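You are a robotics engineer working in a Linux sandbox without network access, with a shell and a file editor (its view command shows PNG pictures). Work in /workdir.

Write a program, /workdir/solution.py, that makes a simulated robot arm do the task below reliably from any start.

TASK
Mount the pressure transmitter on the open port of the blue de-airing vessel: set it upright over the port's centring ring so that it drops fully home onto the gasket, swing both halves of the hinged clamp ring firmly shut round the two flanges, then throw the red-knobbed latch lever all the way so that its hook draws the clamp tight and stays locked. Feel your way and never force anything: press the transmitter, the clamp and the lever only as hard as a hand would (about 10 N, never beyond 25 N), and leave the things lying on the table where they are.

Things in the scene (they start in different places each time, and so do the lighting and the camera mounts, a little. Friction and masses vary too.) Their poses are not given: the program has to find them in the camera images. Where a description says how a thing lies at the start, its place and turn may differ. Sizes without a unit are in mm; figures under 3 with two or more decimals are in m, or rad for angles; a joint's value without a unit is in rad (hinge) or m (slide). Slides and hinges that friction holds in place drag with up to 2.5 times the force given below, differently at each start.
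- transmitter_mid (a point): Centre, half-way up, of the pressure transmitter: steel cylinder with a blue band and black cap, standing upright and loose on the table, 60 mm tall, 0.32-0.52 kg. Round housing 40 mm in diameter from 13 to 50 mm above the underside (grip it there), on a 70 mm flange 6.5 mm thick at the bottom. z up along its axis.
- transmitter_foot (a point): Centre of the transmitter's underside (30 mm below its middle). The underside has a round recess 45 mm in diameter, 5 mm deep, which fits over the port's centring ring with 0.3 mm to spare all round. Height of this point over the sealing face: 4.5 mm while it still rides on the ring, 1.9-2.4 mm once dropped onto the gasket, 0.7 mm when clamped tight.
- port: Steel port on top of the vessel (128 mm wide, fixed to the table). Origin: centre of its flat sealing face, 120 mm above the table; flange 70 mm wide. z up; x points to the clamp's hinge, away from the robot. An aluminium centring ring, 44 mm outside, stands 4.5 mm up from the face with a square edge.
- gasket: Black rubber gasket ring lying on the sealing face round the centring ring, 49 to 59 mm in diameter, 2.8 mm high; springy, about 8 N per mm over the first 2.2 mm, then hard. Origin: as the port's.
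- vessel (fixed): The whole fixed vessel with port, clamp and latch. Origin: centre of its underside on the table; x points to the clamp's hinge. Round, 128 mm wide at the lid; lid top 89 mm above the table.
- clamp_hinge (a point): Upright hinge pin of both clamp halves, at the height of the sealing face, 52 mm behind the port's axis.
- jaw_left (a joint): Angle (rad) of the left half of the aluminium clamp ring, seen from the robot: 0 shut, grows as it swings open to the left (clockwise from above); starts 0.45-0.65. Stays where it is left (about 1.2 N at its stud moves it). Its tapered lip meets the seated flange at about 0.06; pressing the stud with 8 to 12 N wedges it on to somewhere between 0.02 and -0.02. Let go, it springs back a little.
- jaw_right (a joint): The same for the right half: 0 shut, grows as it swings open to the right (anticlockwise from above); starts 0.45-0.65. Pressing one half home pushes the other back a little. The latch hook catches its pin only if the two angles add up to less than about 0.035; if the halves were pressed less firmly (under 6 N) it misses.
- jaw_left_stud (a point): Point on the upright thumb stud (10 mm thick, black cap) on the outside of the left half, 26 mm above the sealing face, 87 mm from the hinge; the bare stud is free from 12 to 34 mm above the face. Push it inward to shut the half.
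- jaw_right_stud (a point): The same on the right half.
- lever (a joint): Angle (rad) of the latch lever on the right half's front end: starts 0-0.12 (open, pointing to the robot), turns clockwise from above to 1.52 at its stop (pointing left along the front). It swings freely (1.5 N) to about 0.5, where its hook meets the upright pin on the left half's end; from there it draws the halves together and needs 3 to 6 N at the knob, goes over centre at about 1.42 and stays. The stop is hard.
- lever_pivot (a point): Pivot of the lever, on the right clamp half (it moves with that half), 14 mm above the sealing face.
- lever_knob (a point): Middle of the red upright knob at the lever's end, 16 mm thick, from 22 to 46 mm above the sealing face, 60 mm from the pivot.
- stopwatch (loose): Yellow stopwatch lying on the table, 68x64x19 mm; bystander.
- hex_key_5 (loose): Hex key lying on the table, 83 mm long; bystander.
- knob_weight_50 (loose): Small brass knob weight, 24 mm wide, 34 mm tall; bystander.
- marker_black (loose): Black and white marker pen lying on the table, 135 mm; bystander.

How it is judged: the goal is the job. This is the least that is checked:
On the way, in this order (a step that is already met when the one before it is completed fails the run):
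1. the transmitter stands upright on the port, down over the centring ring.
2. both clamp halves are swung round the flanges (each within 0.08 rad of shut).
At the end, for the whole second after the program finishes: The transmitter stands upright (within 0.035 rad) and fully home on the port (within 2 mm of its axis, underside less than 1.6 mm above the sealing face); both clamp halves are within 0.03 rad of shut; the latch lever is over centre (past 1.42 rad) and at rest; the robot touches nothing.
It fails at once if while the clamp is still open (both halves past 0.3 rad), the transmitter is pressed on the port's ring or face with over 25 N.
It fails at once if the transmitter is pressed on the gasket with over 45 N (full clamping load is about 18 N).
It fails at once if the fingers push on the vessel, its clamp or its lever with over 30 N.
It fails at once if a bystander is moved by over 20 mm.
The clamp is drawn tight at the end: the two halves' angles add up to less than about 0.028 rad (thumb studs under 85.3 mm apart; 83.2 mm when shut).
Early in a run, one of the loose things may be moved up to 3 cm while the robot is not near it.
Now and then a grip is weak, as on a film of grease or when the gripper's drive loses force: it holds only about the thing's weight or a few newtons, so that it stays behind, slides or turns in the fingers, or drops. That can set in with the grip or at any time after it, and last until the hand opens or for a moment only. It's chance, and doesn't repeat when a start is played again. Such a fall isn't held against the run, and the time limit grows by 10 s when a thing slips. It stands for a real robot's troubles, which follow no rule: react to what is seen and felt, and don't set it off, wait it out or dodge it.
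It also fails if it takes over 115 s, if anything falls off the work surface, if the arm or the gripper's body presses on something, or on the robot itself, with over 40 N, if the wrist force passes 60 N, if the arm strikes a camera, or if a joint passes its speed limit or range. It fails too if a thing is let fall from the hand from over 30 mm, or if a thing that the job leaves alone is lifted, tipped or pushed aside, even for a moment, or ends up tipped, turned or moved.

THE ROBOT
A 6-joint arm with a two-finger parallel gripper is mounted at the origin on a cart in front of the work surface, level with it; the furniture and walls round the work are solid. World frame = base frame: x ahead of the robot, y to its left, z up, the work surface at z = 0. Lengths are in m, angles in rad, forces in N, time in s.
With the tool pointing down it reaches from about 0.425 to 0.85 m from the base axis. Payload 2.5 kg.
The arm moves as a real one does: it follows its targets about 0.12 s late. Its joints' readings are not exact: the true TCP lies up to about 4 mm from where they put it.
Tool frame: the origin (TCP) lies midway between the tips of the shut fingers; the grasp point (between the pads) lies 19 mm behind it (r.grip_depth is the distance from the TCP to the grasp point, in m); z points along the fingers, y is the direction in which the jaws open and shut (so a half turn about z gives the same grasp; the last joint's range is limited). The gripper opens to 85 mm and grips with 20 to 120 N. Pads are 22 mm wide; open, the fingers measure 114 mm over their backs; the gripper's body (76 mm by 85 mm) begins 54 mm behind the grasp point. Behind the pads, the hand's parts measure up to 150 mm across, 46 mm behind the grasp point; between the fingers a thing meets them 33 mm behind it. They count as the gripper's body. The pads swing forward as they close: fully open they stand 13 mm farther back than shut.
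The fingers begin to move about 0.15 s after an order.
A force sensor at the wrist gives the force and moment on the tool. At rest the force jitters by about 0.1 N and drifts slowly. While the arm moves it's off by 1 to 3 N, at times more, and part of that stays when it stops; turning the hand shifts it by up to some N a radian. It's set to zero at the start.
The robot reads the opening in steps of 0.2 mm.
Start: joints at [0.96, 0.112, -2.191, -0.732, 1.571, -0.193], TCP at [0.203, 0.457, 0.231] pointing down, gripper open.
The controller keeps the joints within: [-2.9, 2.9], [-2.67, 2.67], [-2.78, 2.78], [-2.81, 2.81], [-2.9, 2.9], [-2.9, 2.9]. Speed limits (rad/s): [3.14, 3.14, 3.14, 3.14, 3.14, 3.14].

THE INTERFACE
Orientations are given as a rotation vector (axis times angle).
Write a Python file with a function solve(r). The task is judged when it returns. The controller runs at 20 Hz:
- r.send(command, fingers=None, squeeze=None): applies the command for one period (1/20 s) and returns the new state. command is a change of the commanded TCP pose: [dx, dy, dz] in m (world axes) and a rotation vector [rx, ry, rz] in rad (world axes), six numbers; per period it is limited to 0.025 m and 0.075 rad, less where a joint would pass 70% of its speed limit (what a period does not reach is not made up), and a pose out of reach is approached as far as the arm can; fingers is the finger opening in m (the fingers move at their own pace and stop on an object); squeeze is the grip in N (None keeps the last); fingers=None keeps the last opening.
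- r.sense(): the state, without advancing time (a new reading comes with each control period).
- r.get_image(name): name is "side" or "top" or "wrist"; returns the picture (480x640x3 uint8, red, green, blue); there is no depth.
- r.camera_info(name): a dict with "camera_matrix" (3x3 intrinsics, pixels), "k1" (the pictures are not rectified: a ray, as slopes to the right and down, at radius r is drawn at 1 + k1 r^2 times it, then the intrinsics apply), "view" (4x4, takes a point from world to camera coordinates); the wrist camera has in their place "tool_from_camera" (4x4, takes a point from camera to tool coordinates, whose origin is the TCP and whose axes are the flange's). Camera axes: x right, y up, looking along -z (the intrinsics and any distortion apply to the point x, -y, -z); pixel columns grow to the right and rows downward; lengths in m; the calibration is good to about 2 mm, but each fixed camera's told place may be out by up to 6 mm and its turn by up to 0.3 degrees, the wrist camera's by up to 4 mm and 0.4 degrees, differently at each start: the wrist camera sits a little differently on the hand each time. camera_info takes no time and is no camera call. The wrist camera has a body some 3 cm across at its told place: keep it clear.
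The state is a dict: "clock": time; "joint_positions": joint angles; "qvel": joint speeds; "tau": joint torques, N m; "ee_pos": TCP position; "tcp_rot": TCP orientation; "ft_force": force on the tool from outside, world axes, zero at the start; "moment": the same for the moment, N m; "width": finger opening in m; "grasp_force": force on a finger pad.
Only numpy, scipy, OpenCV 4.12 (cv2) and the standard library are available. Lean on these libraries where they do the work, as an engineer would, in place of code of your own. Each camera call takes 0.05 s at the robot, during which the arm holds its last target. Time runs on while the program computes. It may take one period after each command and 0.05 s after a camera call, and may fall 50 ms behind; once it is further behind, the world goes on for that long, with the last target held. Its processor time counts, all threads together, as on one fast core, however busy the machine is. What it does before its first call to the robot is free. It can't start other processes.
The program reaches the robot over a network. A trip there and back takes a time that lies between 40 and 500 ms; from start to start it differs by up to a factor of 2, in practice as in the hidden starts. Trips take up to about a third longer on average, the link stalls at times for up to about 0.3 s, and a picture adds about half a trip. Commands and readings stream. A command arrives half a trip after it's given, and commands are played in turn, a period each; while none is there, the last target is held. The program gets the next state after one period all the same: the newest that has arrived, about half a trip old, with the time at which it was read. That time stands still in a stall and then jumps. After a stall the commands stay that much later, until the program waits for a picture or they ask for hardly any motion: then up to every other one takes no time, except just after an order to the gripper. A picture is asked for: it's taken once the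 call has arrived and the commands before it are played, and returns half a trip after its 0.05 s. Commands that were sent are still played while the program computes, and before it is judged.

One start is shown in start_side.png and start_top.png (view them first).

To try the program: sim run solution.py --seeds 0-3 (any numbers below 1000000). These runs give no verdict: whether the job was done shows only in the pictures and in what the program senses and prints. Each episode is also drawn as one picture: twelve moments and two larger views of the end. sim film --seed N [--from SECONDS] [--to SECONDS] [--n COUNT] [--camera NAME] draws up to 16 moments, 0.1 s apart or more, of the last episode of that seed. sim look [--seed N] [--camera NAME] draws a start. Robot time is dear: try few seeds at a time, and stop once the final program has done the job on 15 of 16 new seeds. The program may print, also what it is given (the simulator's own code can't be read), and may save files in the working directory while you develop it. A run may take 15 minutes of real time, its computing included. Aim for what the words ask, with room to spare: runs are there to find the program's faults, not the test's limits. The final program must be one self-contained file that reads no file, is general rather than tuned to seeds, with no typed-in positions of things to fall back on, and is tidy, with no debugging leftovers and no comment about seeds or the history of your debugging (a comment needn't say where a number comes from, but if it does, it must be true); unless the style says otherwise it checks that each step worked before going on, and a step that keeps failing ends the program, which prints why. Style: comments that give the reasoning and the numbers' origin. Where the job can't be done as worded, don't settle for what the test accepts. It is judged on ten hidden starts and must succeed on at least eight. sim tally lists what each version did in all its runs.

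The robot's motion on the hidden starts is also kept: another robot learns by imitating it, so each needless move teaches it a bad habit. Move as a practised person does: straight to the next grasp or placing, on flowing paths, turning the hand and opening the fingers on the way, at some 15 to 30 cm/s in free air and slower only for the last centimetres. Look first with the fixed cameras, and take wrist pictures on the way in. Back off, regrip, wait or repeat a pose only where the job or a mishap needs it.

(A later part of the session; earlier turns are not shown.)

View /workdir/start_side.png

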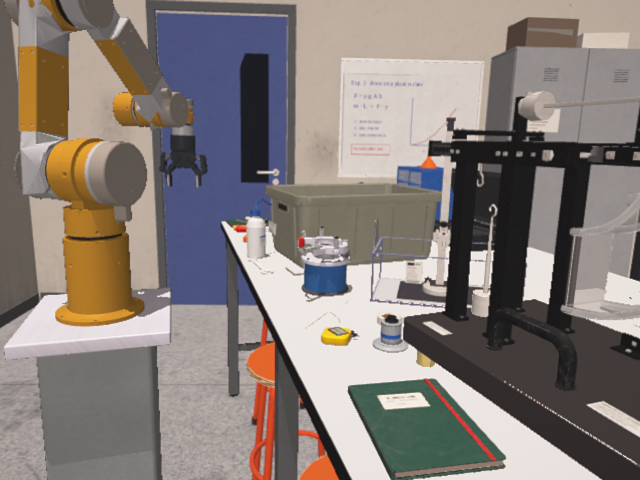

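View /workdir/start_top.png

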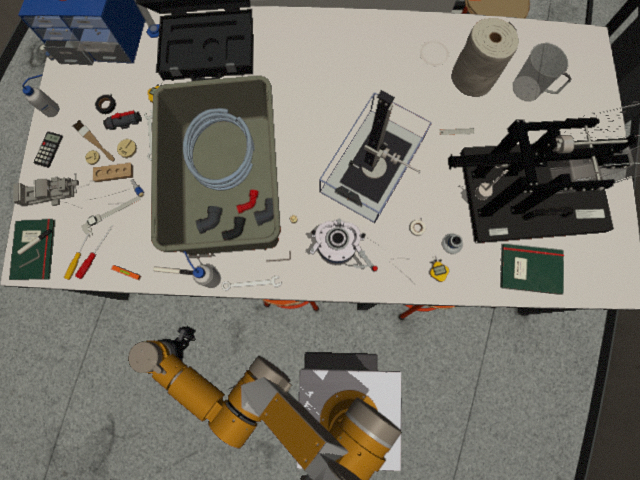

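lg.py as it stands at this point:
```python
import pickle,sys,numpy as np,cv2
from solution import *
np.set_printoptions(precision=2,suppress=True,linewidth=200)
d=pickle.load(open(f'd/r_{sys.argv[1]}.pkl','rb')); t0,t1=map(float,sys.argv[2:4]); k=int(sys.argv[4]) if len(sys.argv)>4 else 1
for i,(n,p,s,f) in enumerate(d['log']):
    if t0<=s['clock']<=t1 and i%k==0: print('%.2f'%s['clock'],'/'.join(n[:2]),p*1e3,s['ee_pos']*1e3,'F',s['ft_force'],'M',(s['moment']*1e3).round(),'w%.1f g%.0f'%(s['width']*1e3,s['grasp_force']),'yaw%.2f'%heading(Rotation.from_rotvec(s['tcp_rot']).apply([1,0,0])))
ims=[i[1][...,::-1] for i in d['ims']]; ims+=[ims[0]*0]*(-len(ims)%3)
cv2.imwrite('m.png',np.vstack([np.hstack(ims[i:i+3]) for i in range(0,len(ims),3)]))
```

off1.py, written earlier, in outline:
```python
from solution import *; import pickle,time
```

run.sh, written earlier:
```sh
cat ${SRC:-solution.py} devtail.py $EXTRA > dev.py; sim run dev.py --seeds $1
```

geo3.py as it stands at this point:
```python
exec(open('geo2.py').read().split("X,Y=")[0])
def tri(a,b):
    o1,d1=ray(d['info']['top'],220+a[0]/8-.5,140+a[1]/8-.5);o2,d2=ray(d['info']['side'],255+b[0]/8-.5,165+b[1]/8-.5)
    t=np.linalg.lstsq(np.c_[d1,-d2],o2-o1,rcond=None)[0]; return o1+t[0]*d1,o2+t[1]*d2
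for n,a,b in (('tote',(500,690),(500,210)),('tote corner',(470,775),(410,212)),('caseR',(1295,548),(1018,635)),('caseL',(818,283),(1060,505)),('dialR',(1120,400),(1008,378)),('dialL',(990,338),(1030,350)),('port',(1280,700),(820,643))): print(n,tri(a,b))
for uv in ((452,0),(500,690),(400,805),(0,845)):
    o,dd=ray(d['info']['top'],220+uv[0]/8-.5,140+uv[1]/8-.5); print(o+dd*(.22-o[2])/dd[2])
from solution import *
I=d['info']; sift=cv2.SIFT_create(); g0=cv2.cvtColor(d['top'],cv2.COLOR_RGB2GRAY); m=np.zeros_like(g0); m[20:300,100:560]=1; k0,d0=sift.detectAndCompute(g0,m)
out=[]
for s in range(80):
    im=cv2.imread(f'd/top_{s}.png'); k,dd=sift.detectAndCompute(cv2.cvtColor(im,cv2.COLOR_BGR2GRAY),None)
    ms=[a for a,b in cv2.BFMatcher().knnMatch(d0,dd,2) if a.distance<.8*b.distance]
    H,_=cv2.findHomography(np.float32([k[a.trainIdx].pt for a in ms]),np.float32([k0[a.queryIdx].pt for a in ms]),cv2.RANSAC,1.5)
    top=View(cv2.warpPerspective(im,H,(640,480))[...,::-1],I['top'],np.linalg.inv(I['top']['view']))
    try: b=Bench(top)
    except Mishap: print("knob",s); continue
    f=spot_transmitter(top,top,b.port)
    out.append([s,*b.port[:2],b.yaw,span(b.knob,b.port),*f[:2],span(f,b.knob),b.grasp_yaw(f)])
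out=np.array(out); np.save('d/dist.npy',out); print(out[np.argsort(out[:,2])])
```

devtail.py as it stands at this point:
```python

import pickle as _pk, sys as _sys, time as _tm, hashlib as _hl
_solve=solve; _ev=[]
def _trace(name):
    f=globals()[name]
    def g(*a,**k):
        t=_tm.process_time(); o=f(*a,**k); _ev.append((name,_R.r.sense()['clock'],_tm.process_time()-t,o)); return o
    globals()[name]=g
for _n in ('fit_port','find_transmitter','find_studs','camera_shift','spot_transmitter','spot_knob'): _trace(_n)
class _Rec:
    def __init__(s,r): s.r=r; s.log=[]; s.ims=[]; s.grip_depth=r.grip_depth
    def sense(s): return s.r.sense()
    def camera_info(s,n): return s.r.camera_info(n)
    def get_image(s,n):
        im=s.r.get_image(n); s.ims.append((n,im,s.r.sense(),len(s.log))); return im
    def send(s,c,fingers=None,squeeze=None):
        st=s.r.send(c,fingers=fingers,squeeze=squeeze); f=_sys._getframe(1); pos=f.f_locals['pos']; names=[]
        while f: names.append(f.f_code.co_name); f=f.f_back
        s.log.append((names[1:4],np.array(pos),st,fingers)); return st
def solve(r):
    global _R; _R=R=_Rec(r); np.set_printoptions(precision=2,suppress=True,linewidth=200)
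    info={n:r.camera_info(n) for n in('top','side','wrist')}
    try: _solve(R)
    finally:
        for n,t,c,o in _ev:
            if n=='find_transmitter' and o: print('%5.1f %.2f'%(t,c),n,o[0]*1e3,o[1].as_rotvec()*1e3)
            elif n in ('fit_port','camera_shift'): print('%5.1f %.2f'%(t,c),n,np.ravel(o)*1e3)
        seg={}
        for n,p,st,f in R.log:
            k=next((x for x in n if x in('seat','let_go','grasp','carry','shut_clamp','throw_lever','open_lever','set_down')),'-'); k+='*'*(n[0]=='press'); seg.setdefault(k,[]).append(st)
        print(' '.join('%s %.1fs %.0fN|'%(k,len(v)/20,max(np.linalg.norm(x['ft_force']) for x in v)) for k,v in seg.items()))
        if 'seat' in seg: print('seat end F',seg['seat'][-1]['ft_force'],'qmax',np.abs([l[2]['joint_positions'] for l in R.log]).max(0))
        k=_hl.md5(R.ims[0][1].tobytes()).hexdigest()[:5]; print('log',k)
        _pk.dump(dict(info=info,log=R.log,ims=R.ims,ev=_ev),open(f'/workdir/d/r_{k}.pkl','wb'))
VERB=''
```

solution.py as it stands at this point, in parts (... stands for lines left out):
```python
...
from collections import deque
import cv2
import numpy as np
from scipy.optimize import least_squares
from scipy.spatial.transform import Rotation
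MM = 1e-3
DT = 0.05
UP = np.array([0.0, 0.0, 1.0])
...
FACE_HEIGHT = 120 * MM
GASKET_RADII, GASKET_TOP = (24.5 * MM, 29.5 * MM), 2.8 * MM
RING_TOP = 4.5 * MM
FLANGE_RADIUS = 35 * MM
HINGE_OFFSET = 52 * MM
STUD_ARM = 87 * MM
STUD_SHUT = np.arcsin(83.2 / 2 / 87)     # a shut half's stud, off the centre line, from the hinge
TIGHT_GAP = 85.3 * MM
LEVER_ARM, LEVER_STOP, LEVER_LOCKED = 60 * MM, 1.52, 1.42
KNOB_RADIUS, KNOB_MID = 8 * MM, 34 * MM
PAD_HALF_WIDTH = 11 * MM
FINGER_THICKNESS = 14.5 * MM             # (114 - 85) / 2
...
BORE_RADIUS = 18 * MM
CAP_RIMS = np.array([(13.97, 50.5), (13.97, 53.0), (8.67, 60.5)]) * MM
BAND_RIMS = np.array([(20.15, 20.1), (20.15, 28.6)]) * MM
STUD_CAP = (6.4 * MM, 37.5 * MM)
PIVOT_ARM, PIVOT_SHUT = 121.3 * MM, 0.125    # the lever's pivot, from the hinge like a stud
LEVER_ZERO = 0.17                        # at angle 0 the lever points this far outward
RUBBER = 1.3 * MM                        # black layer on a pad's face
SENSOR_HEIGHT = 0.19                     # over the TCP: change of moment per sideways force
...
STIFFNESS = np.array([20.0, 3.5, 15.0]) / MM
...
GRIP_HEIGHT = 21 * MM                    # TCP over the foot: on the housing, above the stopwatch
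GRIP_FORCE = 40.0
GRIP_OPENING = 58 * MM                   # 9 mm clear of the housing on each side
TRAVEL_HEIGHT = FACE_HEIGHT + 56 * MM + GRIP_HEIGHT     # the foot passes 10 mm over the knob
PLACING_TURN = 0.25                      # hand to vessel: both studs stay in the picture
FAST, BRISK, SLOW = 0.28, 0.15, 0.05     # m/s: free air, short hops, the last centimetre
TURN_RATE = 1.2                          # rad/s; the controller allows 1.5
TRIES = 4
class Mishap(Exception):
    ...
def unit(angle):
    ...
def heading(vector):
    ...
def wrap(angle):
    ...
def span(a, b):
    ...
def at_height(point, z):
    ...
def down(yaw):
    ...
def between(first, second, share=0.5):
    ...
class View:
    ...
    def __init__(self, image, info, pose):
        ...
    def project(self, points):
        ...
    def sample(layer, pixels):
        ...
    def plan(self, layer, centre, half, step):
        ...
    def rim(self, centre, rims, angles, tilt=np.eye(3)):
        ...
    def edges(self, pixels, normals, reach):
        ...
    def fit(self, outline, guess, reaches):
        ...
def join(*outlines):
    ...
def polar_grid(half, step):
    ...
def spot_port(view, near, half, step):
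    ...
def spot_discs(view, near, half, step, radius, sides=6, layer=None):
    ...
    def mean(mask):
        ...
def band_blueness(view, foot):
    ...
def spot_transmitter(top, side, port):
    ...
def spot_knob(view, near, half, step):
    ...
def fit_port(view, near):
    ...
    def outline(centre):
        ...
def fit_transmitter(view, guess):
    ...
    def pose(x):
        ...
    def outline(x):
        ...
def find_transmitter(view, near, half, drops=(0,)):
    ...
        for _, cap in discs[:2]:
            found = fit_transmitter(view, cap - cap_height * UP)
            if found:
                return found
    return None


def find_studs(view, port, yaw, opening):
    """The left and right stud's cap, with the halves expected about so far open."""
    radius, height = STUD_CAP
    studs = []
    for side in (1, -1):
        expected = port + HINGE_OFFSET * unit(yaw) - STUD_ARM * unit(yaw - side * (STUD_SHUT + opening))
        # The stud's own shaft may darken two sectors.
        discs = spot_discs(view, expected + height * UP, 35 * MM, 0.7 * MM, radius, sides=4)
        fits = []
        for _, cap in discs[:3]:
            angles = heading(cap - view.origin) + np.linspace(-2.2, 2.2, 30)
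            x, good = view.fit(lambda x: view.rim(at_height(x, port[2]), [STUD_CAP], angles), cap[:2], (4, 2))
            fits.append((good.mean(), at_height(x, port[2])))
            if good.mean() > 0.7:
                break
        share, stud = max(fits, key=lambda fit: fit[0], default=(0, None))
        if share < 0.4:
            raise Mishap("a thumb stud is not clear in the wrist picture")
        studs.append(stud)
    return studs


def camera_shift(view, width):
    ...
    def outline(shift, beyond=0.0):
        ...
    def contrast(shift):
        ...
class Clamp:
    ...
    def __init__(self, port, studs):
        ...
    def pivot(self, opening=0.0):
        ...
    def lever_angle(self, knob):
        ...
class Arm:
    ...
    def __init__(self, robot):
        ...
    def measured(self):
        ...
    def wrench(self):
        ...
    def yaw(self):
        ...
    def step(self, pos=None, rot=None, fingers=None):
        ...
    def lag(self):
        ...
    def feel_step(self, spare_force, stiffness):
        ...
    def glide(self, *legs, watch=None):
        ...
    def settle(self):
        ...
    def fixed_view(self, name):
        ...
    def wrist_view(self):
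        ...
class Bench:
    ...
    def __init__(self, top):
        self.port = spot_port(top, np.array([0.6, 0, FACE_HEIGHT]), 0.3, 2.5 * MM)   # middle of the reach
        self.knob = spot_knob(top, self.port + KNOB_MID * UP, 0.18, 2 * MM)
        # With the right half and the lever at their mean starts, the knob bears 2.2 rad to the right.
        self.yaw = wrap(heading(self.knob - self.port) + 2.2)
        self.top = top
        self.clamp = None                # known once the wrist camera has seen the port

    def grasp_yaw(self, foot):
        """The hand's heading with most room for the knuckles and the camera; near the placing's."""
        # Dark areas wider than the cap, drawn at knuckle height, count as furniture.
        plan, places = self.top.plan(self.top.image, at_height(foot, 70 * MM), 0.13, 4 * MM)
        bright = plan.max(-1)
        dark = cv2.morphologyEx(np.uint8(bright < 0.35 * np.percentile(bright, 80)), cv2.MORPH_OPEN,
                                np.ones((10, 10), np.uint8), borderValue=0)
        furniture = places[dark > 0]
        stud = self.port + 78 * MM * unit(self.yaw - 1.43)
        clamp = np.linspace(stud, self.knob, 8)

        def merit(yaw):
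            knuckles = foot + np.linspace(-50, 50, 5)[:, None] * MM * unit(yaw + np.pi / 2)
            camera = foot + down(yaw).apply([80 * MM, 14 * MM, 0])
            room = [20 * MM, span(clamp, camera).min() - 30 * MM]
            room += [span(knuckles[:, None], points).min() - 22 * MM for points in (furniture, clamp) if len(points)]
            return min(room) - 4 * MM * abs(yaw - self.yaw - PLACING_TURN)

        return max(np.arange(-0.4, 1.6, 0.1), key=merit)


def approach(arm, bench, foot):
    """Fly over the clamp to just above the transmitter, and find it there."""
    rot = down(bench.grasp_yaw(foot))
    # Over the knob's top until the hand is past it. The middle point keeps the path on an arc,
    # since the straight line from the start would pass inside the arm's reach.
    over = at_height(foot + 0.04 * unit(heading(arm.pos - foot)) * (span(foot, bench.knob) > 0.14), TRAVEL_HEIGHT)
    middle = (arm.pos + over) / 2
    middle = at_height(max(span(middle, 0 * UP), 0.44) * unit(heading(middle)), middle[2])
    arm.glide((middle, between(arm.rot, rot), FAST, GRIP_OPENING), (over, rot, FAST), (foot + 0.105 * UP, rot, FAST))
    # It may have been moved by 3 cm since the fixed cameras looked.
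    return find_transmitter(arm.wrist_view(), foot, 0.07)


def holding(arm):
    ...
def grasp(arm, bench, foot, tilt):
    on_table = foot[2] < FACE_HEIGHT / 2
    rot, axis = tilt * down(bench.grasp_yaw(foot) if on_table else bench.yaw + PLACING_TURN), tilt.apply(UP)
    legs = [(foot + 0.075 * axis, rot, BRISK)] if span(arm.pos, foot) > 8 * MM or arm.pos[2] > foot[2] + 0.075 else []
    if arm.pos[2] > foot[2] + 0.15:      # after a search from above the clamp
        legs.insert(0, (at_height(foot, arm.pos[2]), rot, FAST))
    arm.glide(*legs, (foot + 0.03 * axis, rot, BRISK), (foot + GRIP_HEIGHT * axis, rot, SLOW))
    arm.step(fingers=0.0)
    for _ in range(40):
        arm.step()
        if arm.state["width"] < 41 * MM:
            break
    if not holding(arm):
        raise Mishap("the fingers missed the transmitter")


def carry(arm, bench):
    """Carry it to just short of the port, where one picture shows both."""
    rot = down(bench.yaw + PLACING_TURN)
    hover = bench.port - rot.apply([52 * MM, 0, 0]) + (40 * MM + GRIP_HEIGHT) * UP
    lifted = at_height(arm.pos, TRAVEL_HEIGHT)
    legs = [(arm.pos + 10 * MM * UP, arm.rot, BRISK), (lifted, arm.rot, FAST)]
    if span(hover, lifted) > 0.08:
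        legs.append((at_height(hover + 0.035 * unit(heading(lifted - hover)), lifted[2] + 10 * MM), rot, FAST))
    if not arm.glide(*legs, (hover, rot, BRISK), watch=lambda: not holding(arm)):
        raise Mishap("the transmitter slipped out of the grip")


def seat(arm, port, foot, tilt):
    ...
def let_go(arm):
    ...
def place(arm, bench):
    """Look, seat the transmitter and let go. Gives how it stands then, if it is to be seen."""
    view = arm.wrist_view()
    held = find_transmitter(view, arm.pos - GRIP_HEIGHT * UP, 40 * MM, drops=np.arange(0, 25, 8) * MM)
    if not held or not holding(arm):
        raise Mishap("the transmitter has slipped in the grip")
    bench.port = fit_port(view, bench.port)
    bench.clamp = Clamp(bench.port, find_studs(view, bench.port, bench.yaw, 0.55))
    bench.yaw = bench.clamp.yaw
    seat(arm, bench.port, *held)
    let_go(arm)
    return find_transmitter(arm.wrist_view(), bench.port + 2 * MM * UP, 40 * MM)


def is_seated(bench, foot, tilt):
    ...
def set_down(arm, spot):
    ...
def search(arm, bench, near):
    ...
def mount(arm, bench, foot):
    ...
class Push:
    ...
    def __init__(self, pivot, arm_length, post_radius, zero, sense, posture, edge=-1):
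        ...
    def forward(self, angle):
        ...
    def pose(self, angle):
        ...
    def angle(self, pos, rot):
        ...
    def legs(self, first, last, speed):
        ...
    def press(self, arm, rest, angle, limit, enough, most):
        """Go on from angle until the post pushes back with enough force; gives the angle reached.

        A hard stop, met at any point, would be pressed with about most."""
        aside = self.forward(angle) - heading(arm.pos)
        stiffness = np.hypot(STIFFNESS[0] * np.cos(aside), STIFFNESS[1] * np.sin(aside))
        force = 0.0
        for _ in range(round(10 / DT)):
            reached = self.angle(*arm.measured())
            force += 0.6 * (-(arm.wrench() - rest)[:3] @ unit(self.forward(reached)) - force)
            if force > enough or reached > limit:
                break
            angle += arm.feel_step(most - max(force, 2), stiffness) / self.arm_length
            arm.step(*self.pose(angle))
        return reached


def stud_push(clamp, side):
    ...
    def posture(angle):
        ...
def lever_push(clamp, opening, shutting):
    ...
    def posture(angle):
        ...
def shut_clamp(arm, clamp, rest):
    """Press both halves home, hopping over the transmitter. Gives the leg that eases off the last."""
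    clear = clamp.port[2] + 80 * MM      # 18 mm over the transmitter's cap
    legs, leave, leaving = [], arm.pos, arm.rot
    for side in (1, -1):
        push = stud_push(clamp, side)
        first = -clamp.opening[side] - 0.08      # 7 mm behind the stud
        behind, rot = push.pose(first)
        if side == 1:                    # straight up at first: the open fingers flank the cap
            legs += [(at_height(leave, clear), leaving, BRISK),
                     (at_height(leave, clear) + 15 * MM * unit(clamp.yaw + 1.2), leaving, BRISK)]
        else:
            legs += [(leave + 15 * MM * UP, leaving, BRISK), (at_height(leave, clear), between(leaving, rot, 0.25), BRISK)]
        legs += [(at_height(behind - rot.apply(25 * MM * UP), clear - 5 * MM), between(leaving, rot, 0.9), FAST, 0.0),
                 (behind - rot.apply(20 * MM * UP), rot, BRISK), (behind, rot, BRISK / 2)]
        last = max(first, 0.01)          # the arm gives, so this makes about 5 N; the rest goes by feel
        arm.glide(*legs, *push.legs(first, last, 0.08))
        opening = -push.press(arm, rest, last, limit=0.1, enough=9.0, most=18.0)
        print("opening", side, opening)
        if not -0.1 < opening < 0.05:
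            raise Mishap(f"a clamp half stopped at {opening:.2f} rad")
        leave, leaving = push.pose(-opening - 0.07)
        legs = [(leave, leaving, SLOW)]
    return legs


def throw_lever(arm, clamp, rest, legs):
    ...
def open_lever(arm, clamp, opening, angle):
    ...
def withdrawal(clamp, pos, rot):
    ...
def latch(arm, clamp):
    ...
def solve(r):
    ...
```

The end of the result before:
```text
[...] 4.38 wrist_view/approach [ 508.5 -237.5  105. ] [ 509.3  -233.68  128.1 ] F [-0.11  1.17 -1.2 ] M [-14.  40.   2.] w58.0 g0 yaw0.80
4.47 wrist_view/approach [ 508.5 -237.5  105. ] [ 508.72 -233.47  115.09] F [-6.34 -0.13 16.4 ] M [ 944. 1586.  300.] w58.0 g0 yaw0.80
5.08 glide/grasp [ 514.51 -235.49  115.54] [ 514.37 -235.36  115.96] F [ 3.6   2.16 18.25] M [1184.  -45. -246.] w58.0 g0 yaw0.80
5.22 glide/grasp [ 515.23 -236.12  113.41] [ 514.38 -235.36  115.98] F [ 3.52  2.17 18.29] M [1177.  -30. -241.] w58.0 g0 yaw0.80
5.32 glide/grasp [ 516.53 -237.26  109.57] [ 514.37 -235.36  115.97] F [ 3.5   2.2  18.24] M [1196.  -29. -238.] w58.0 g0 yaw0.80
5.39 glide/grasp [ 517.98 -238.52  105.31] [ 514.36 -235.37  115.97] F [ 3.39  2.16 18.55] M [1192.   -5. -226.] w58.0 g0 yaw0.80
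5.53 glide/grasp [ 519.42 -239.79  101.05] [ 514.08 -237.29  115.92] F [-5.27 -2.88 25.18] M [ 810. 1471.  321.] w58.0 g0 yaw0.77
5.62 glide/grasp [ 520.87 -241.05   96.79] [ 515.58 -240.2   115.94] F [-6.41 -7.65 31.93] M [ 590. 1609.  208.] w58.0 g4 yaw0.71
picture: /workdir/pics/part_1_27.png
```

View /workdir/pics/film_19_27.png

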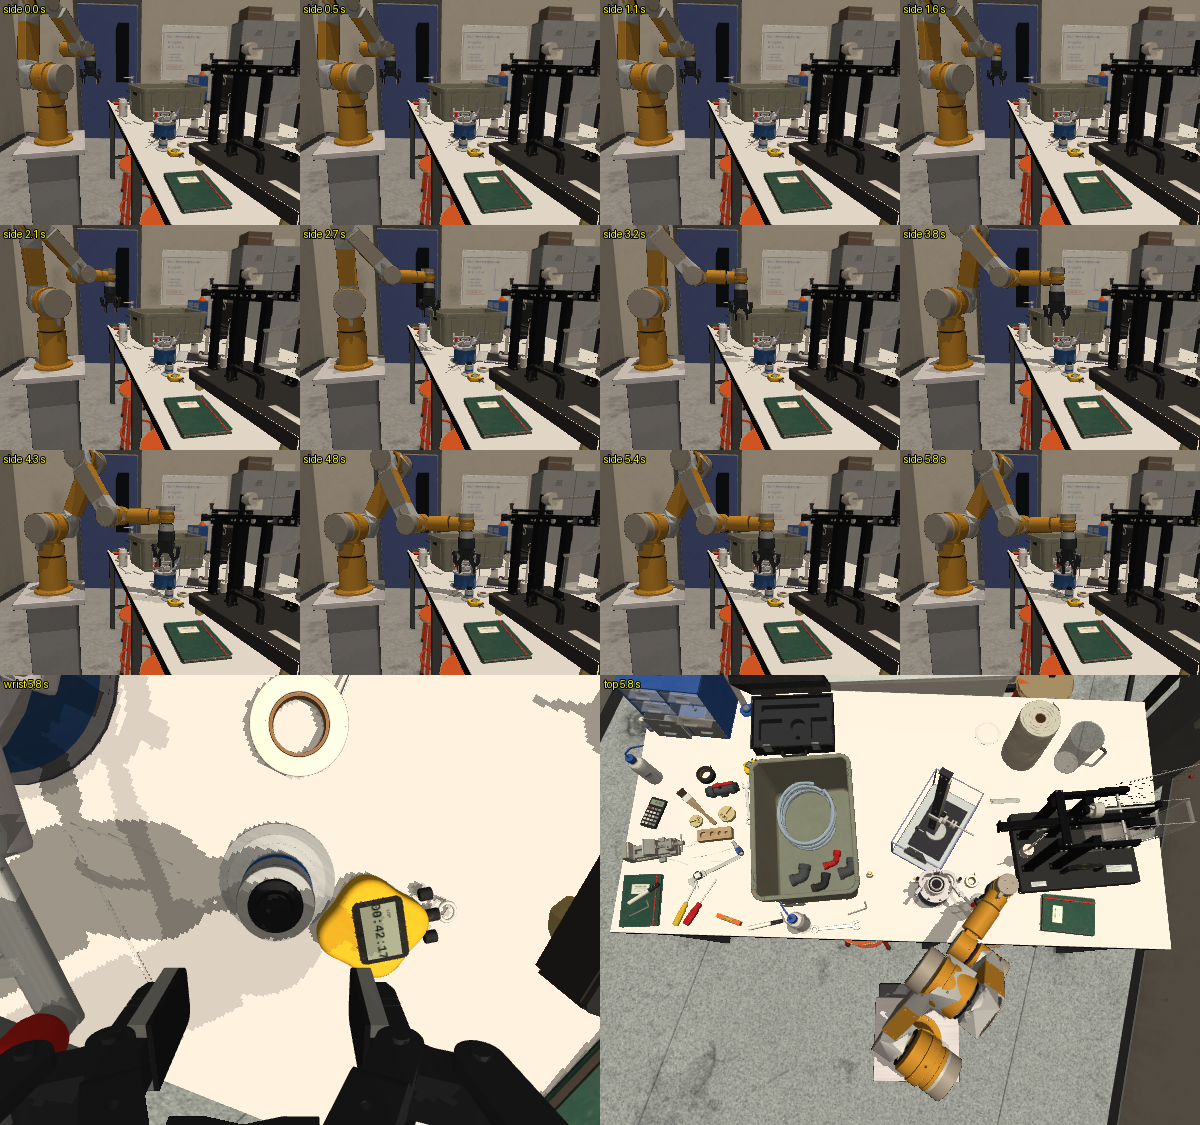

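```bash
cd /workdir; python3 - <<'E'
s=open('solution.py').read()
def rep(a,b,new):
    global s
    i=s.index(a); j=s.index(b,i); s=s[:i]+new+s[j:]
rep("    def grasp_yaw(","def approach(",'''    def grasp_yaw(self, foot, wished):
        """The heading nearest to wished that leaves the hand and its camera 20 mm of room, or most."""
        # Dark areas wider than the cap, drawn at knuckle height, count as furniture.
        plan, places = self.top.plan(self.top.image, at_height(foot, 70 * MM), 0.14, 4 * MM)
        bright = plan.max(-1)
        dark = cv2.morphologyEx(np.uint8(bright < 0.35 * np.percentile(bright, 80)), cv2.MORPH_OPEN,
                                np.ones((10, 10), np.uint8), borderValue=0)
        furniture = places[dark > 0]
        # The open right half and the lever reach out from its stud to the knob.
        clamp = np.linspace(self.port + 78 * MM * unit(self.yaw - 1.43), self.knob, 8)

        def room(parts, obstacles, radius):
            return min(span(parts[:, None], obstacles).min(initial=1.0) - radius, 20 * MM)

        def merit(yaw):
            # At this opening the knuckles span about 140 by 40 mm.
            knuckles = foot + np.linspace(-50, 50, 9)[:, None] * MM * unit(yaw + np.pi / 2)
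            camera = foot + down(yaw).apply([[80 * MM, 14 * MM, 0]])
            tightest = min(room(knuckles, furniture, 20 * MM), room(knuckles, clamp, 20 * MM + KNOB_RADIUS),
                           room(camera, clamp, 20 * MM + KNOB_RADIUS))
            # The camera rides 150 mm up, over most of the furniture, so that counts for less.
            return tightest + 0.3 * room(camera, furniture, 20 * MM) - 4 * MM * abs(yaw - wished)

        return max(wished + np.arange(-2.0, 2.0, 0.1), key=lambda yaw: merit(yaw) if abs(yaw) < 1.7 else -1)


''')
s=s.replace("    rot = down(bench.grasp_yaw(foot))\n","    rot = down(bench.grasp_yaw(foot, bench.yaw + PLACING_TURN))\n")
rep("    # Over the knob's top until","    # It may have been moved",'''    # Beside the knob the hand looks from above its top, where it is still free to shift and turn.
    crowded = span(foot, bench.knob) < 0.13
    lookout = at_height(foot, 0.18 if crowded else 0.105)
    over = at_height(foot + (0 if crowded else 0.04) * unit(heading(arm.pos - foot)), TRAVEL_HEIGHT)
    # The middle point keeps the path on an arc: a straight line would pass inside the arm's reach.
    middle = (arm.pos + over) / 2
    middle = at_height(max(span(middle, 0 * UP), 0.44) * unit(heading(middle)), middle[2])
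    arm.glide((middle, between(arm.rot, rot), FAST, GRIP_OPENING), (over, rot, FAST), (lookout, rot, FAST))
''')
rep("    on_table = foot[2]","    arm.step(fingers=0.0)",'''    on_table = foot[2] < FACE_HEIGHT / 2
    rot, axis = tilt * down(bench.grasp_yaw(foot, arm.yaw()) if on_table else arm.yaw()), tilt.apply(UP)
    # Shift and turn while above the knob, or else above the cap; none is needed if already astride.
    if arm.pos[2] > foot[2] + 0.15:
        legs = [(at_height(foot, arm.pos[2] - 5 * MM), rot, FAST), (foot + 0.075 * axis, rot, FAST)]
    elif arm.pos[2] > foot[2] + 0.075 or span(arm.pos, foot) > 8 * MM:
        legs = [(at_height(arm.pos, max(arm.pos[2], foot[2] + 0.08)), arm.rot, BRISK), (foot + 0.075 * axis, rot, BRISK)]
    else:
        legs = []
    if legs:
        legs.append((foot + 0.03 * axis, rot, BRISK))
    arm.glide(*legs, (foot + GRIP_HEIGHT * axis, rot, SLOW))
''')
rep("    lifted = at_height(arm.pos, TRAVEL_HEIGHT)","    if not arm.glide(*legs, (hover",'''    if span(arm.pos, bench.port) < 0.06:     # taken up again from the port itself
        legs = [(at_height(arm.pos, max(hover[2], arm.pos[2] + 0.03)), arm.rot, BRISK)]
    else:
        # Straight up past the things on the table, then wide enough for the flange to miss the knob.
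        away = max(0.09 - span(arm.pos, bench.knob), 0) * unit(heading(arm.pos - bench.knob))
        lifted = at_height(arm.pos + away, TRAVEL_HEIGHT)
        legs = [(arm.pos + 10 * MM * UP, arm.rot, BRISK), (arm.pos + 40 * MM * UP, arm.rot, FAST), (lifted, arm.rot, FAST),
                (at_height(hover + 0.035 * unit(heading(lifted - hover)), lifted[2] + 10 * MM), rot, FAST)]
''')
s=s.replace("""        for _ in range(round(10 / DT)):
            reached""","""        for tick in range(round(10 / DT)):
            reached""").replace("            if force > enough or reached > limit:","            # The first readings still show the swing before, where the lever passes its peak force.\n            if tick > arm.lag() and (force > enough or reached > limit):")
s=s.replace("angle += arm.feel_step(most - max(force, 2), stiffness)","angle += arm.feel_step(np.clip(most - force, 0, most - 2), stiffness)")
s=s.replace("push.pose(-opening - 0.07)","push.pose(-opening - 0.11)")
open('solution.py','w').write(s)
E
sed -i 's/b.grasp_yaw(f)/b.grasp_yaw(f,b.yaw+.25)/' geo3.py; python3 geo3.py | tail -n 80 | awk '{gsub(/[\[\]]/,""); if (($9-$4-.25)^2>.03) print}'
cat > inj_aim.py <<'E'
_seat=seat
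def seat(arm,port,foot,tilt):
    a=float(np.random.default_rng().uniform(0,6.28)); print('inject',unit(a)*1.2); return _seat(arm,port+1.2*MM*unit(a),foot,tilt)
E
cat > inj_weak.py <<'E'
_sc=shut_clamp; _cnt=[0]
def shut_clamp(arm,clamp,rest):
    _cnt[0]+=1
    if _cnt[0]>1: return _sc(arm,clamp,rest)
    pl,pp=Push.legs,Push.press
    Push.legs=lambda s,a,b,v: pl(s,a,b-.045,v); Push.press=lambda s,arm,rest,a,**k:(arm.settle(),a-.045)[1]
    try: return _sc(arm,clamp,rest)
    finally: Push.legs,Push.press=pl,pp
E
show(){ grep -v -e camera_shift -e "^1 run" -e printed; }
bash run.sh 27 | show; EXTRA=inj_aim.py bash run.sh 6-7 | show; EXTRA=inj_weak.py bash run.sh 8 | show
```

```text
 54.     0.467 -0.14   0.123  0.149  0.527 -0.263  0.132 -0.227
 69.     0.465 -0.14   0.122  0.144  0.559 -0.301  0.168  0.672
 31.     0.58  -0.1   -0.096  0.142  0.499 -0.366  0.161  0.454
 79.     0.58  -0.098 -0.225  0.143  0.562 -0.332  0.167  1.525
  2.     0.487 -0.098 -0.205  0.146  0.603 -0.304  0.248  0.945
 46.     0.58  -0.098  0.079  0.145  0.51  -0.395  0.174 -0.671
 75.     0.55  -0.09  -0.046  0.141  0.564 -0.325  0.161  1.404
 33.     0.542 -0.088 -0.146  0.143  0.476 -0.399  0.212 -0.596
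 59.     0.507 -0.085  0.015  0.149  0.553 -0.323  0.175  1.165
 40.     0.497 -0.083 -0.166  0.146  0.431 -0.268  0.092 -0.416
 22.     0.565 -0.08   0.056  0.148  0.46  -0.433  0.231 -0.194
 61.     0.45  -0.08   0.105  0.148  0.573 -0.332  0.232  1.455
  3.     0.53  -0.077 -0.086  0.14   0.471 -0.379  0.198  0.564
 38.     0.568 -0.07   0.06   0.145  0.49  -0.423  0.232 -0.39 
  0.     0.573 -0.068 -0.195  0.147  0.594 -0.327  0.205  1.455
 32.     0.542 -0.068 -0.127  0.143  0.476 -0.414  0.245 -0.477
 27.     0.575 -0.06  -0.004  0.149  0.508 -0.235  0.059 -0.954
 14.     0.578 -0.052  0.166  0.143  0.493 -0.427  0.247  1.116
 28.     0.53  -0.043 -0.185  0.149  0.499 -0.389  0.256 -0.835
 74.     0.583 -0.025  0.117  0.147  0.453 -0.389  0.243  0.767
 29.     0.525 -0.02  -0.247  0.141  0.48  -0.37   0.267  0.503
 55.     0.55   0.013 -0.156  0.144  0.504 -0.344  0.261  0.294
 65.     0.54   0.037 -0.278  0.14   0.488 -0.344  0.301  0.272
 34.     0.527  0.037  0.147  0.147  0.513 -0.397  0.309 -0.603
 52.     0.55   0.048 -0.185  0.146  0.483 -0.355  0.305  0.365
seed 27: ran (34.08 s, 0.56 s of it while the program computed)
  peaks (forces smoothed over 0.04 s; joint_speed as a share of its limit): {'wrist_N': 11.55, 'joint_speed': 0.38}
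    opening 1 -0.00534188056911189
    opening -1 -0.030323617705221295
    lever 1.529600325532991 10
    studs 83.9 mm apart, lever at 1.51 rad
    Done: the transmitter is mounted and the clamp is locked.
      4.8 0.11 find_transmitter [ 528.58 -248.27    0.87] [0. 0. 0.]
      9.5 0.17 find_transmitter [522.65 -75.47 157.51] [0. 0. 0.]
      9.5 0.09 fit_port [570.15 -63.3  119.24]
     15.4 0.13 find_transmitter [570.   -63.19 121.25] [0. 0. 0.]
    - 4.2s 4N| grasp 1.8s 3N| carry 2.2s 6N| seat 4.8s 4N| let_go 0.2s 3N| shut_clamp 5.5s 12N| shut_clamp* 4.1s 10N| throw_lever 4.6s 10N| throw_lever* 2.3s 9N|
    seat end F [-2.1   0.69 -0.79] qmax [0.96 0.86 2.49 1.59 2.06 2.74]
    log ea7dc
seed 27 drawn, picture: /workdir/pics/film_22_27.png
seed 6: ran (35.54 s, 0.55 s of it while the program computed)
  peaks (forces smoothed over 0.04 s; joint_speed as a share of its limit): {'wrist_N': 10.4, 'joint_speed': 0.39}
    inject [0.54 1.07 0.  ]
    opening 1 -0.03438227545711392
    opening -1 -0.05193582606981373
    lever 1.5533678492410363 9
    studs 82.5 mm apart, lever at 1.51 rad
    Done: the transmitter is mounted and the clamp is locked.
      5.3 0.15 find_transmitter [ 425.41 -402.56    3.15] [0. 0. 0.]
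      9.9 0.13 find_transmitter [515.75 -62.45 159.5 ] [0. 0. 0.]
     10.0 0.08 fit_port [564.93 -57.87 123.4 ]
     15.6 0.10 find_transmitter [564.73 -58.09 125.56] [0. 0. 0.]
    - 4.9s 7N| grasp 1.6s 2N| carry 2.4s 7N| seat 4.5s 8N| let_go 0.2s 10N| shut_clamp 5.5s 10N| shut_clamp* 4.7s 10N| throw_lever 4.6s 11N| throw_lever* 3.1s 7N|
    seat end F [ 4.01  0.03 -1.94] qmax [0.96 0.85 2.5  1.56 2.1  2.74]
    log cc3ef
seed 7: ran (35.12 s, 0.47 s of it while the program computed)
  peaks (forces smoothed over 0.04 s; joint_speed as a share of its limit): {'wrist_N': 11.2, 'joint_speed': 0.39}
    inject [-0.07  1.2   0.  ]
    opening 1 -0.01434087070283896
    opening -1 -0.04194549489930566
    lever 1.5457486600534684 10
    studs 84.0 mm apart, lever at 1.51 rad
    Done: the transmitter is mounted and the clamp is locked.
      5.2 0.12 find_transmitter [ 450.4  -358.35    0.94] [0. 0. 0.]
      9.5 0.11 find_transmitter [459.1  -87.68 159.66] [0. 0. 0.]
      9.5 0.08 fit_port [506.52 -86.48 120.93]
     15.7 0.10 find_transmitter [506.5  -86.61 123.2 ] [0. 0. 0.]
    - 4.7s 5N| grasp 1.6s 17N| carry 2.1s 6N| seat 5.2s 8N| let_go 0.2s 5N| shut_clamp 5.5s 11N| shut_clamp* 4.2s 11N| throw_lever 4.6s 12N| throw_lever* 2.8s 7N|
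    seat end F [ 2.84 -0.35 -3.54] qmax [0.96 0.85 2.63 1.73 2.11 2.71]
    log 8d959
seed 6 drawn, picture: /workdir/pics/film_24_6.png
seed 7 drawn, picture: /workdir/pics/film_24_7.png
2 run
seed 8: ran (31.9 s, 0.57 s of it while the program computed)
  peaks (forces smoothed over 0.04 s; joint_speed as a share of its limit): {'wrist_N': 11.29, 'joint_speed': 0.38}
    opening 1 0.034999999999999996
    opening -1 0.034999999999999996
    lever 1.532565540054283 9
    studs 84.2 mm apart, lever at 1.51 rad
    Done: the transmitter is mounted and the clamp is locked.
      5.3 0.10 find_transmitter [ 463.88 -351.9     1.34] [0. 0. 0.]
      9.9 0.12 find_transmitter [479.15 -25.14 159.26] [0. 0. 0.]
      9.9 0.08 fit_port [528.07  -7.49 121.06]
     16.4 0.09 find_transmitter [527.98  -7.22 123.23] [0. 0. 0.]
    - 4.7s 5N| grasp 1.6s 2N| carry 2.3s 6N| seat 5.5s 4N| let_go 0.2s 3N| shut_clamp 6.4s 3N| throw_lever 4.5s 11N| throw_lever* 2.4s 10N|
    seat end F [-1.22  1.41 -1.31] qmax [0.96 0.85 2.61 1.68 2.03 2.62]
    log 98938
seed 8 drawn, picture: /workdir/pics/film_25_8.png
```

```bash
cd /workdir; python3 lg.py 98938 22 29 4; python3 lg.py cc3ef 11.5 15.2 3 | cut -c1-130; python3 - <<'E'
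from off1 import *
import glob
ims=[]
for k in ('98938','cc3ef','8159b','92b39'):
    d=pickle.load(open(f'd/r_{k}.pkl','rb')); im=d['ims'][-1][1][20:340,130:490,::-1]
    ims.append(cv2.resize(((im/255.)**.7*255).astype('u1'),None,fx=2,fy=2,interpolation=cv2.INTER_CUBIC))
cv2.imwrite('m.png',np.vstack([np.hstack(ims[:2]),np.hstack(ims[2:])]))
for f in sorted(glob.glob('d/r_*.pkl')):
    d=pickle.load(open(f,'rb')); ev={e[0]:e[3] for e in d['ev']}
    if len(d['ims'])<6: continue
    v=wv(*d['ims'][-1][1:3],d['info']['wrist'],ev['camera_shift']); P=ev['fit_port']; o=find_transmitter(v,P,.03)
    st=[e[3] for e in d['ev'] if e[0]=='find_studs']; yaw=Clamp(P,st[0]).yaw
    if not o: print(f,'none'); continue
    P2=o[0]-.0007*UP; c=Clamp(P2,find_studs(v,P2,yaw,0)); print(f,(o[0]-P)*1e3,o[1].as_rotvec(),round(span(*st[-1])*1e3,2),round(c.gap*1e3,2),np.round(list(c.opening.values()),3)*1e3,round(span(c.hinge,P2)*1e3,1))
E
```

View /workdir/m.png

```text
22.02 glide/shut_clamp [525.6  -69.92 148.85] [555.63 -88.4  151.51] F [ 1.93 -0.1  -0.69] M [-186.   11.  -56.] w0.0 g1 yaw-0.64
22.23 settle/<lambda> [524.63 -69.08 148.8 ] [541.3  -82.39 151.2 ] F [ 0.44 -1.04 -1.1 ] M [-199.   16.  -47.] w0.0 g1 yaw-0.77
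22.42 settle/<lambda> [524.63 -69.08 148.8 ] [529.8  -74.67 150.95] F [ 0.12 -0.09 -0.54] M [-237.  108.  -49.] w-0.0 g1 yaw-0.87
22.62 settle/<lambda> [524.63 -69.08 148.8 ] [525.75 -71.08 150.66] F [ 0.48 -0.64  1.09] M [-310.   99.  -62.] w-0.0 g1 yaw-0.91
22.81 settle/<lambda> [524.63 -69.08 148.8 ] [525.29 -70.2  150.02] F [ 0.85 -0.61  1.68] M [-213.  -10.  -30.] w0.0 g1 yaw-0.92
23.03 glide/throw_lever [526.92 -70.99 148.91] [524.96 -69.85 149.64] F [ 0.94 -0.38  1.83] M [-174.  -85.  -28.] w0.0 g1 yaw-0.92
23.19 glide/throw_lever [522.67 -75.32 149.23] [524.91 -69.8  149.67] F [ 1.02 -0.19  1.71] M [-152.  -82.  -27.] w0.0 g1 yaw-0.92
23.41 glide/throw_lever [494.49 -76.29 149.47] [527.09 -71.64 149.17] F [0.23 0.8  0.09] M [ 50. 139.  -2.] w0.0 g0 yaw-0.87
23.62 glide/throw_lever [464.5  -77.   149.71] [513.37 -76.15 148.96] F [-0.28  1.03 -0.57] M [ 50. 154.   4.] w0.0 g0 yaw-0.87
23.82 glide/throw_lever [434.74 -77.62 149.94] [485.85 -77.16 150.39] F [ 1.64  0.25 -0.27] M [ 46. 112.  -8.] w0.0 g0 yaw-0.93
23.98 glide/throw_lever [415.88 -73.49 150.05] [465.28 -77.74 150.78] F [ 0.26  0.68 -0.04] M [17. 62. -2.] w0.0 g0 yaw-0.97
24.22 glide/throw_lever [408.62 -63.94 150.03] [431.98 -78.12 151.38] F [-0.01  0.77 -0.03] M [-20.  60.  -1.] w0.0 g0 yaw-1.04
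24.42 glide/throw_lever [403.47 -53.17 150.04] [415.79 -73.88 152.22] F [ 1.35 -0.19  0.24] M [-283. -338.  -39.] w-0.0 g1 yaw-1.18
24.62 glide/throw_lever [400.53 -41.6  150.08] [408.44 -63.96 152.11] F [ 2.59 -0.11  0.08] M [-392. -364.  -10.] w0.0 g1 yaw-1.38
24.82 glide/throw_lever [399.95 -29.68 150.09] [403.76 -53.6  152.13] F [ 1.48 -1.92  0.62] M [-425. -304.  -15.] w0.0 g1 yaw-1.56
25.02 glide/throw_lever [401.64 -17.86 150.07] [400.51 -42.94 151.9 ] F [ 0.44 -3.09  3.42] M [-760.  190.    9.] w0.0 g2 yaw-1.75
25.23 glide/throw_lever [405.48  -6.54 150.06] [399.61 -30.19 151.71] F [ 0.32 -1.76 -0.99] M [-666.   77.    4.] w0.0 g2 yaw-1.95
25.42 glide/throw_lever [411.37   3.84 150.06] [401.1  -18.93 151.5 ] F [-2.55 -2.36  1.72] M [-553.  728.   27.] w0.0 g2 yaw-2.13
25.61 glide/throw_lever [418.98  12.83 150.06] [404.45  -7.85 151.23] F [-4.44 -0.91  2.62] M [-387.  964.   39.] w0.0 g2 yaw-2.32
25.81 glide/throw_lever [423.08  16.8  150.06] [410.28   2.86 151.03] F [-5.   -0.61  3.6 ] M [-167. 1171.   43.] w0.0 g3 yaw-2.51
26.02 press/throw_lever [423.26  16.95 150.06] [418.19  12.54 150.87] F [-4.56  1.13  2.81] M [  88. 1242.   51.] w0.0 g3 yaw-2.70
26.06 press/throw_lever [423.33  17.01 150.06] [419.21  13.56 150.89] F [-4.15  1.5   2.74] M [  99. 1066.   45.] w0.0 g2 yaw-2.72
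26.43 press/throw_lever [423.46  17.11 150.06] [422.9   16.05 150.97] F [-2.04  1.46  0.83] M [134. 632.  42.] w0.0 g1 yaw-2.77
26.62 press/throw_lever [423.63  17.25 150.06] [423.38  16.22 150.93] F [-2.01  1.38  0.88] M [122. 589.  34.] w0.0 g1 yaw-2.77
26.82 press/throw_lever [423.81  17.38 150.06] [423.68  16.4  150.93] F [-2.09  1.43  0.94] M [107. 577.  36.] w0.0 g1 yaw-2.78
27.02 press/throw_lever [423.98  17.52 150.06] [423.85  16.51 150.9 ] F [-1.89  1.22  1.18] M [ 61. 508.  35.] w0.0 g1 yaw-2.78
27.23 press/throw_lever [424.16  17.66 150.06] [424.04  16.66 150.89] F [-1.89  1.03  1.43] M [ 58. 500.  35.] w0.0 g1 yaw-2.78
27.40 press/throw_lever [424.33  17.79 150.06] [424.17  16.77 150.87] F [-1.75  0.9   1.47] M [ 39. 480.  28.] w0.0 g1 yaw-2.79
27.62 press/throw_lever [424.51  17.93 150.06] [424.31  16.89 150.84] F [-2.2   0.72  1.92] M [ -0. 595.  34.] w0.0 g1 yaw-2.79
27.83 press/throw_lever [424.68  18.06 150.06] [424.36  16.95 150.78] F [-3.9   0.44  3.19] M [-56. 893.  49.] w0.0 g2 yaw-2.79
27.99 press/throw_lever [424.82  18.17 150.06] [424.41  17.   150.73] F [-5.53  0.13  4.43] M [ -84. 1166.   42.] w0.0 g3 yaw-2.80
28.23 press/throw_lever [424.93  18.25 150.06] [424.46  17.09 150.68] F [-7.29 -0.22  5.75] M [-127. 1484.   63.] w0.0 g4 yaw-2.80
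28.43 glide/throw_lever [422.91  16.64 150.06] [424.49  17.15 150.61] F [-7.88 -0.37  6.  ] M [-154. 1628.   56.] w0.0 g4 yaw-2.80
28.61 glide/throw_lever [419.87  13.99 158.98] [424.51  17.18 150.59] F [-8.33 -0.46  6.51] M [-186. 1712.   40.] w0.0 g4 yaw-2.80
28.81 glide/throw_lever [420.69  13.46 186.63] [423.16  16.43 150.37] F [ 0.6   0.48 -0.36] M [-0. 24.  8.] w0.0 g0 yaw-2.76
11.63 settle/seat [565.63 -56.99 150.19] [566.12 -56.93 150.34] F [ 0.08 -0.26 -4.56] M [-21.  12.  17.] w38.6 g41 yaw0.09
11.78 seat/seat [565.16 -57.01 150.12] [566.04 -56.96 150.26] F [ 0.19 -0.22 -4.37] M [-44.  12.   1.] w38.6 g41 yaw0.09
11.91 seat/seat [565.16 -57.01 149.92] [565.98 -56.94 150.15] F [ 0.19 -0.31 -4.47] M [-43.  23.   5.] w38.6 g41 yaw0.09
12.08 seat/seat [565.16 -57.01 149.73] [565.34 -56.76 149.62] F [-0.23 -0.14 -4.58] M [-31.  34.   2.] w38.6 g41 yaw0.09
12.22 seat/seat [565.16 -57.01 149.53] [565.52 -56.82 149.82] F [-0.13 -0.26 -4.53] M [-25.  28.   9.] w38.6 g41 yaw0.09
12.38 seat/seat [565.16 -57.01 149.46] [565.7  -56.86 149.94] F [-0.11 -0.52 -4.19] M [-38.  12.  11.] w38.6 g41 yaw0.09
12.53 seat/seat [565.16 -57.01 149.26] [565.42 -56.79 149.44] F [-0.04 -0.3  -4.03] M [-58.  43.  18.] w38.6 g41 yaw0.09
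12.67 seat/seat [565.16 -57.01 149.08] [565.54 -56.83 149.43] F [-0.24 -0.49 -3.87] M [-32.  74.   1.] w38.6 g41 yaw0.09
12.84 seat/seat [565.16 -57.01 148.9 ] [565.65 -56.84 149.33] F [-0.73 -0.11 -3.13] M [ -6. 161.  -1.] w38.6 g41 yaw0.09
12.97 seat/seat [565.16 -57.01 148.74] [565.69 -56.85 149.26] F [-0.94 -0.   -1.98] M [  5. 247. -15.] w38.6 g41 yaw0.09
13.12 seat/seat [565.16 -57.01 148.62] [565.76 -56.85 149.18] F [-1.36  0.25 -0.71] M [ 46. 346. -16.] w38.6 g41 yaw0.09
13.28 seat/seat [565.03 -57.24 148.53] [565.82 -56.86 149.11] F [-1.87  0.33  0.57] M [ 77. 453. -16.] w38.6 g41 yaw0.09
13.43 seat/seat [564.89 -57.45 148.47] [565.87 -56.85 149.06] F [-2.32  0.59  2.13] M [ 93. 545. -23.] w38.6 g42 yaw0.09
13.58 seat/seat [564.81 -57.69 148.46] [565.84 -56.87 149.02] F [-2.18  1.16  3.37] M [197. 543. -26.] w38.6 g42 yaw0.09
13.73 seat/seat [564.71 -57.93 148.48] [565.8  -56.93 149.  ] F [-1.61  1.99  4.17] M [406. 428. -11.] w38.6 g42 yaw0.09
13.88 seat/seat [564.59 -58.15 148.53] [565.79 -57.01 149.  ] F [-1.21  3.01  5.36] M [621. 341. -11.] w38.6 g42 yaw0.09
14.03 seat/seat [564.46 -58.38 148.61] [565.75 -57.07 148.99] F [-1.02  3.79  5.81] M [780. 287. -15.] w38.6 g42 yaw0.09
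14.18 seat/seat [564.33 -58.6  148.7 ] [565.73 -57.12 148.98] F [-0.7   4.39  6.14] M [905. 218. -27.] w38.6 g42 yaw0.10
14.34 seat/seat [564.21 -58.82 148.8 ] [565.69 -57.26 148.96] F [0.12 4.62 6.11] M [932.  70.  -6.] w38.6 g42 yaw0.10
14.46 seat/seat [564.1  -59.05 148.9 ] [565.59 -57.6  148.89] F [1.41 3.55 4.26] M [ 640. -228.  -14.] w38.6 g42 yaw0.10
14.59 let_go/place [564.08 -59.14 148.93] [564.27 -58.56 147.57] F [ 6.63  0.41 -6.7 ] M [   44. -1474.   -16.] w38.6 g41 yaw0.09
14.59 let_go/place [564.08 -59.14 148.93] [564.27 -58.56 147.57] F [ 6.63  0.41 -6.7 ] M [   44. -1474.   -16.] w38.6 g41 yaw0.09
14.93 wrist_view/place [564.08 -59.14 148.93] [564.29 -58.63 147.54] F [ 5.54  1.69 -4.45] M [  404. -1236.     5.] w38.6 g41 yaw0
d/r_02252.pkl [ 2.09 -0.64  0.87] [0. 0. 0.] 83.54 83.47 [ 6. -3.] 52.5
d/r_07538.pkl [ 2.39 -1.35  1.9 ] [0. 0. 0.] 84.13 83.62 [4. 1.] 52.6
d/r_0bbc7.pkl [ 1.08 -1.76  1.69] [0. 0. 0.] 84.02 83.61 [4. 2.] 52.5
d/r_78489.pkl [ 2.41 -1.27  1.17] [0. 0. 0.] 83.81 83.61 [ 9. -4.] 52.5
d/r_798fc.pkl [ 2.09 -0.69  1.21] [0. 0. 0.] 83.78 83.56 [1. 4.] 52.6
d/r_8159b.pkl [1.89 0.26 1.46] [0. 0. 0.] 84.15 83.83 [ 8. -0.] 52.5
d/r_8ac80.pkl [ 1.23 -0.19  1.44] [0. 0. 0.] 83.92 83.63 [2. 4.] 52.6
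d/r_8d959.pkl [ 2.35 -0.37  1.05] [0. 0. 0.] 83.99 83.85 [7. 2.] 52.4
d/r_92b39.pkl [2.04 0.33 0.58] [0. 0. 0.] 83.2 83.25 [ 6. -6.] 52.4
d/r_98938.pkl [1.75 1.22 1.54] [0. 0. 0.] 84.22 83.87 [2. 7.] 52.4
d/r_bcd8e.pkl [1.71 0.13 1.64] [0. 0. 0.] 84.15 83.76 [2. 5.] 52.5
d/r_cc3ef.pkl [ 1.96 -0.93  0.68] [0. 0. 0.] 82.48 82.49 [-1. -9.] 52.6
d/r_ea7dc.pkl [0.94 0.55 0.9 ] [0. 0. 0.] 83.87 83.79 [2. 6.] 52.5
d/r_fd41c.pkl [ 2.19 -0.95  0.92] [0. 0. 0.] 83.84 83.74 [7. 0.] 52.5
```

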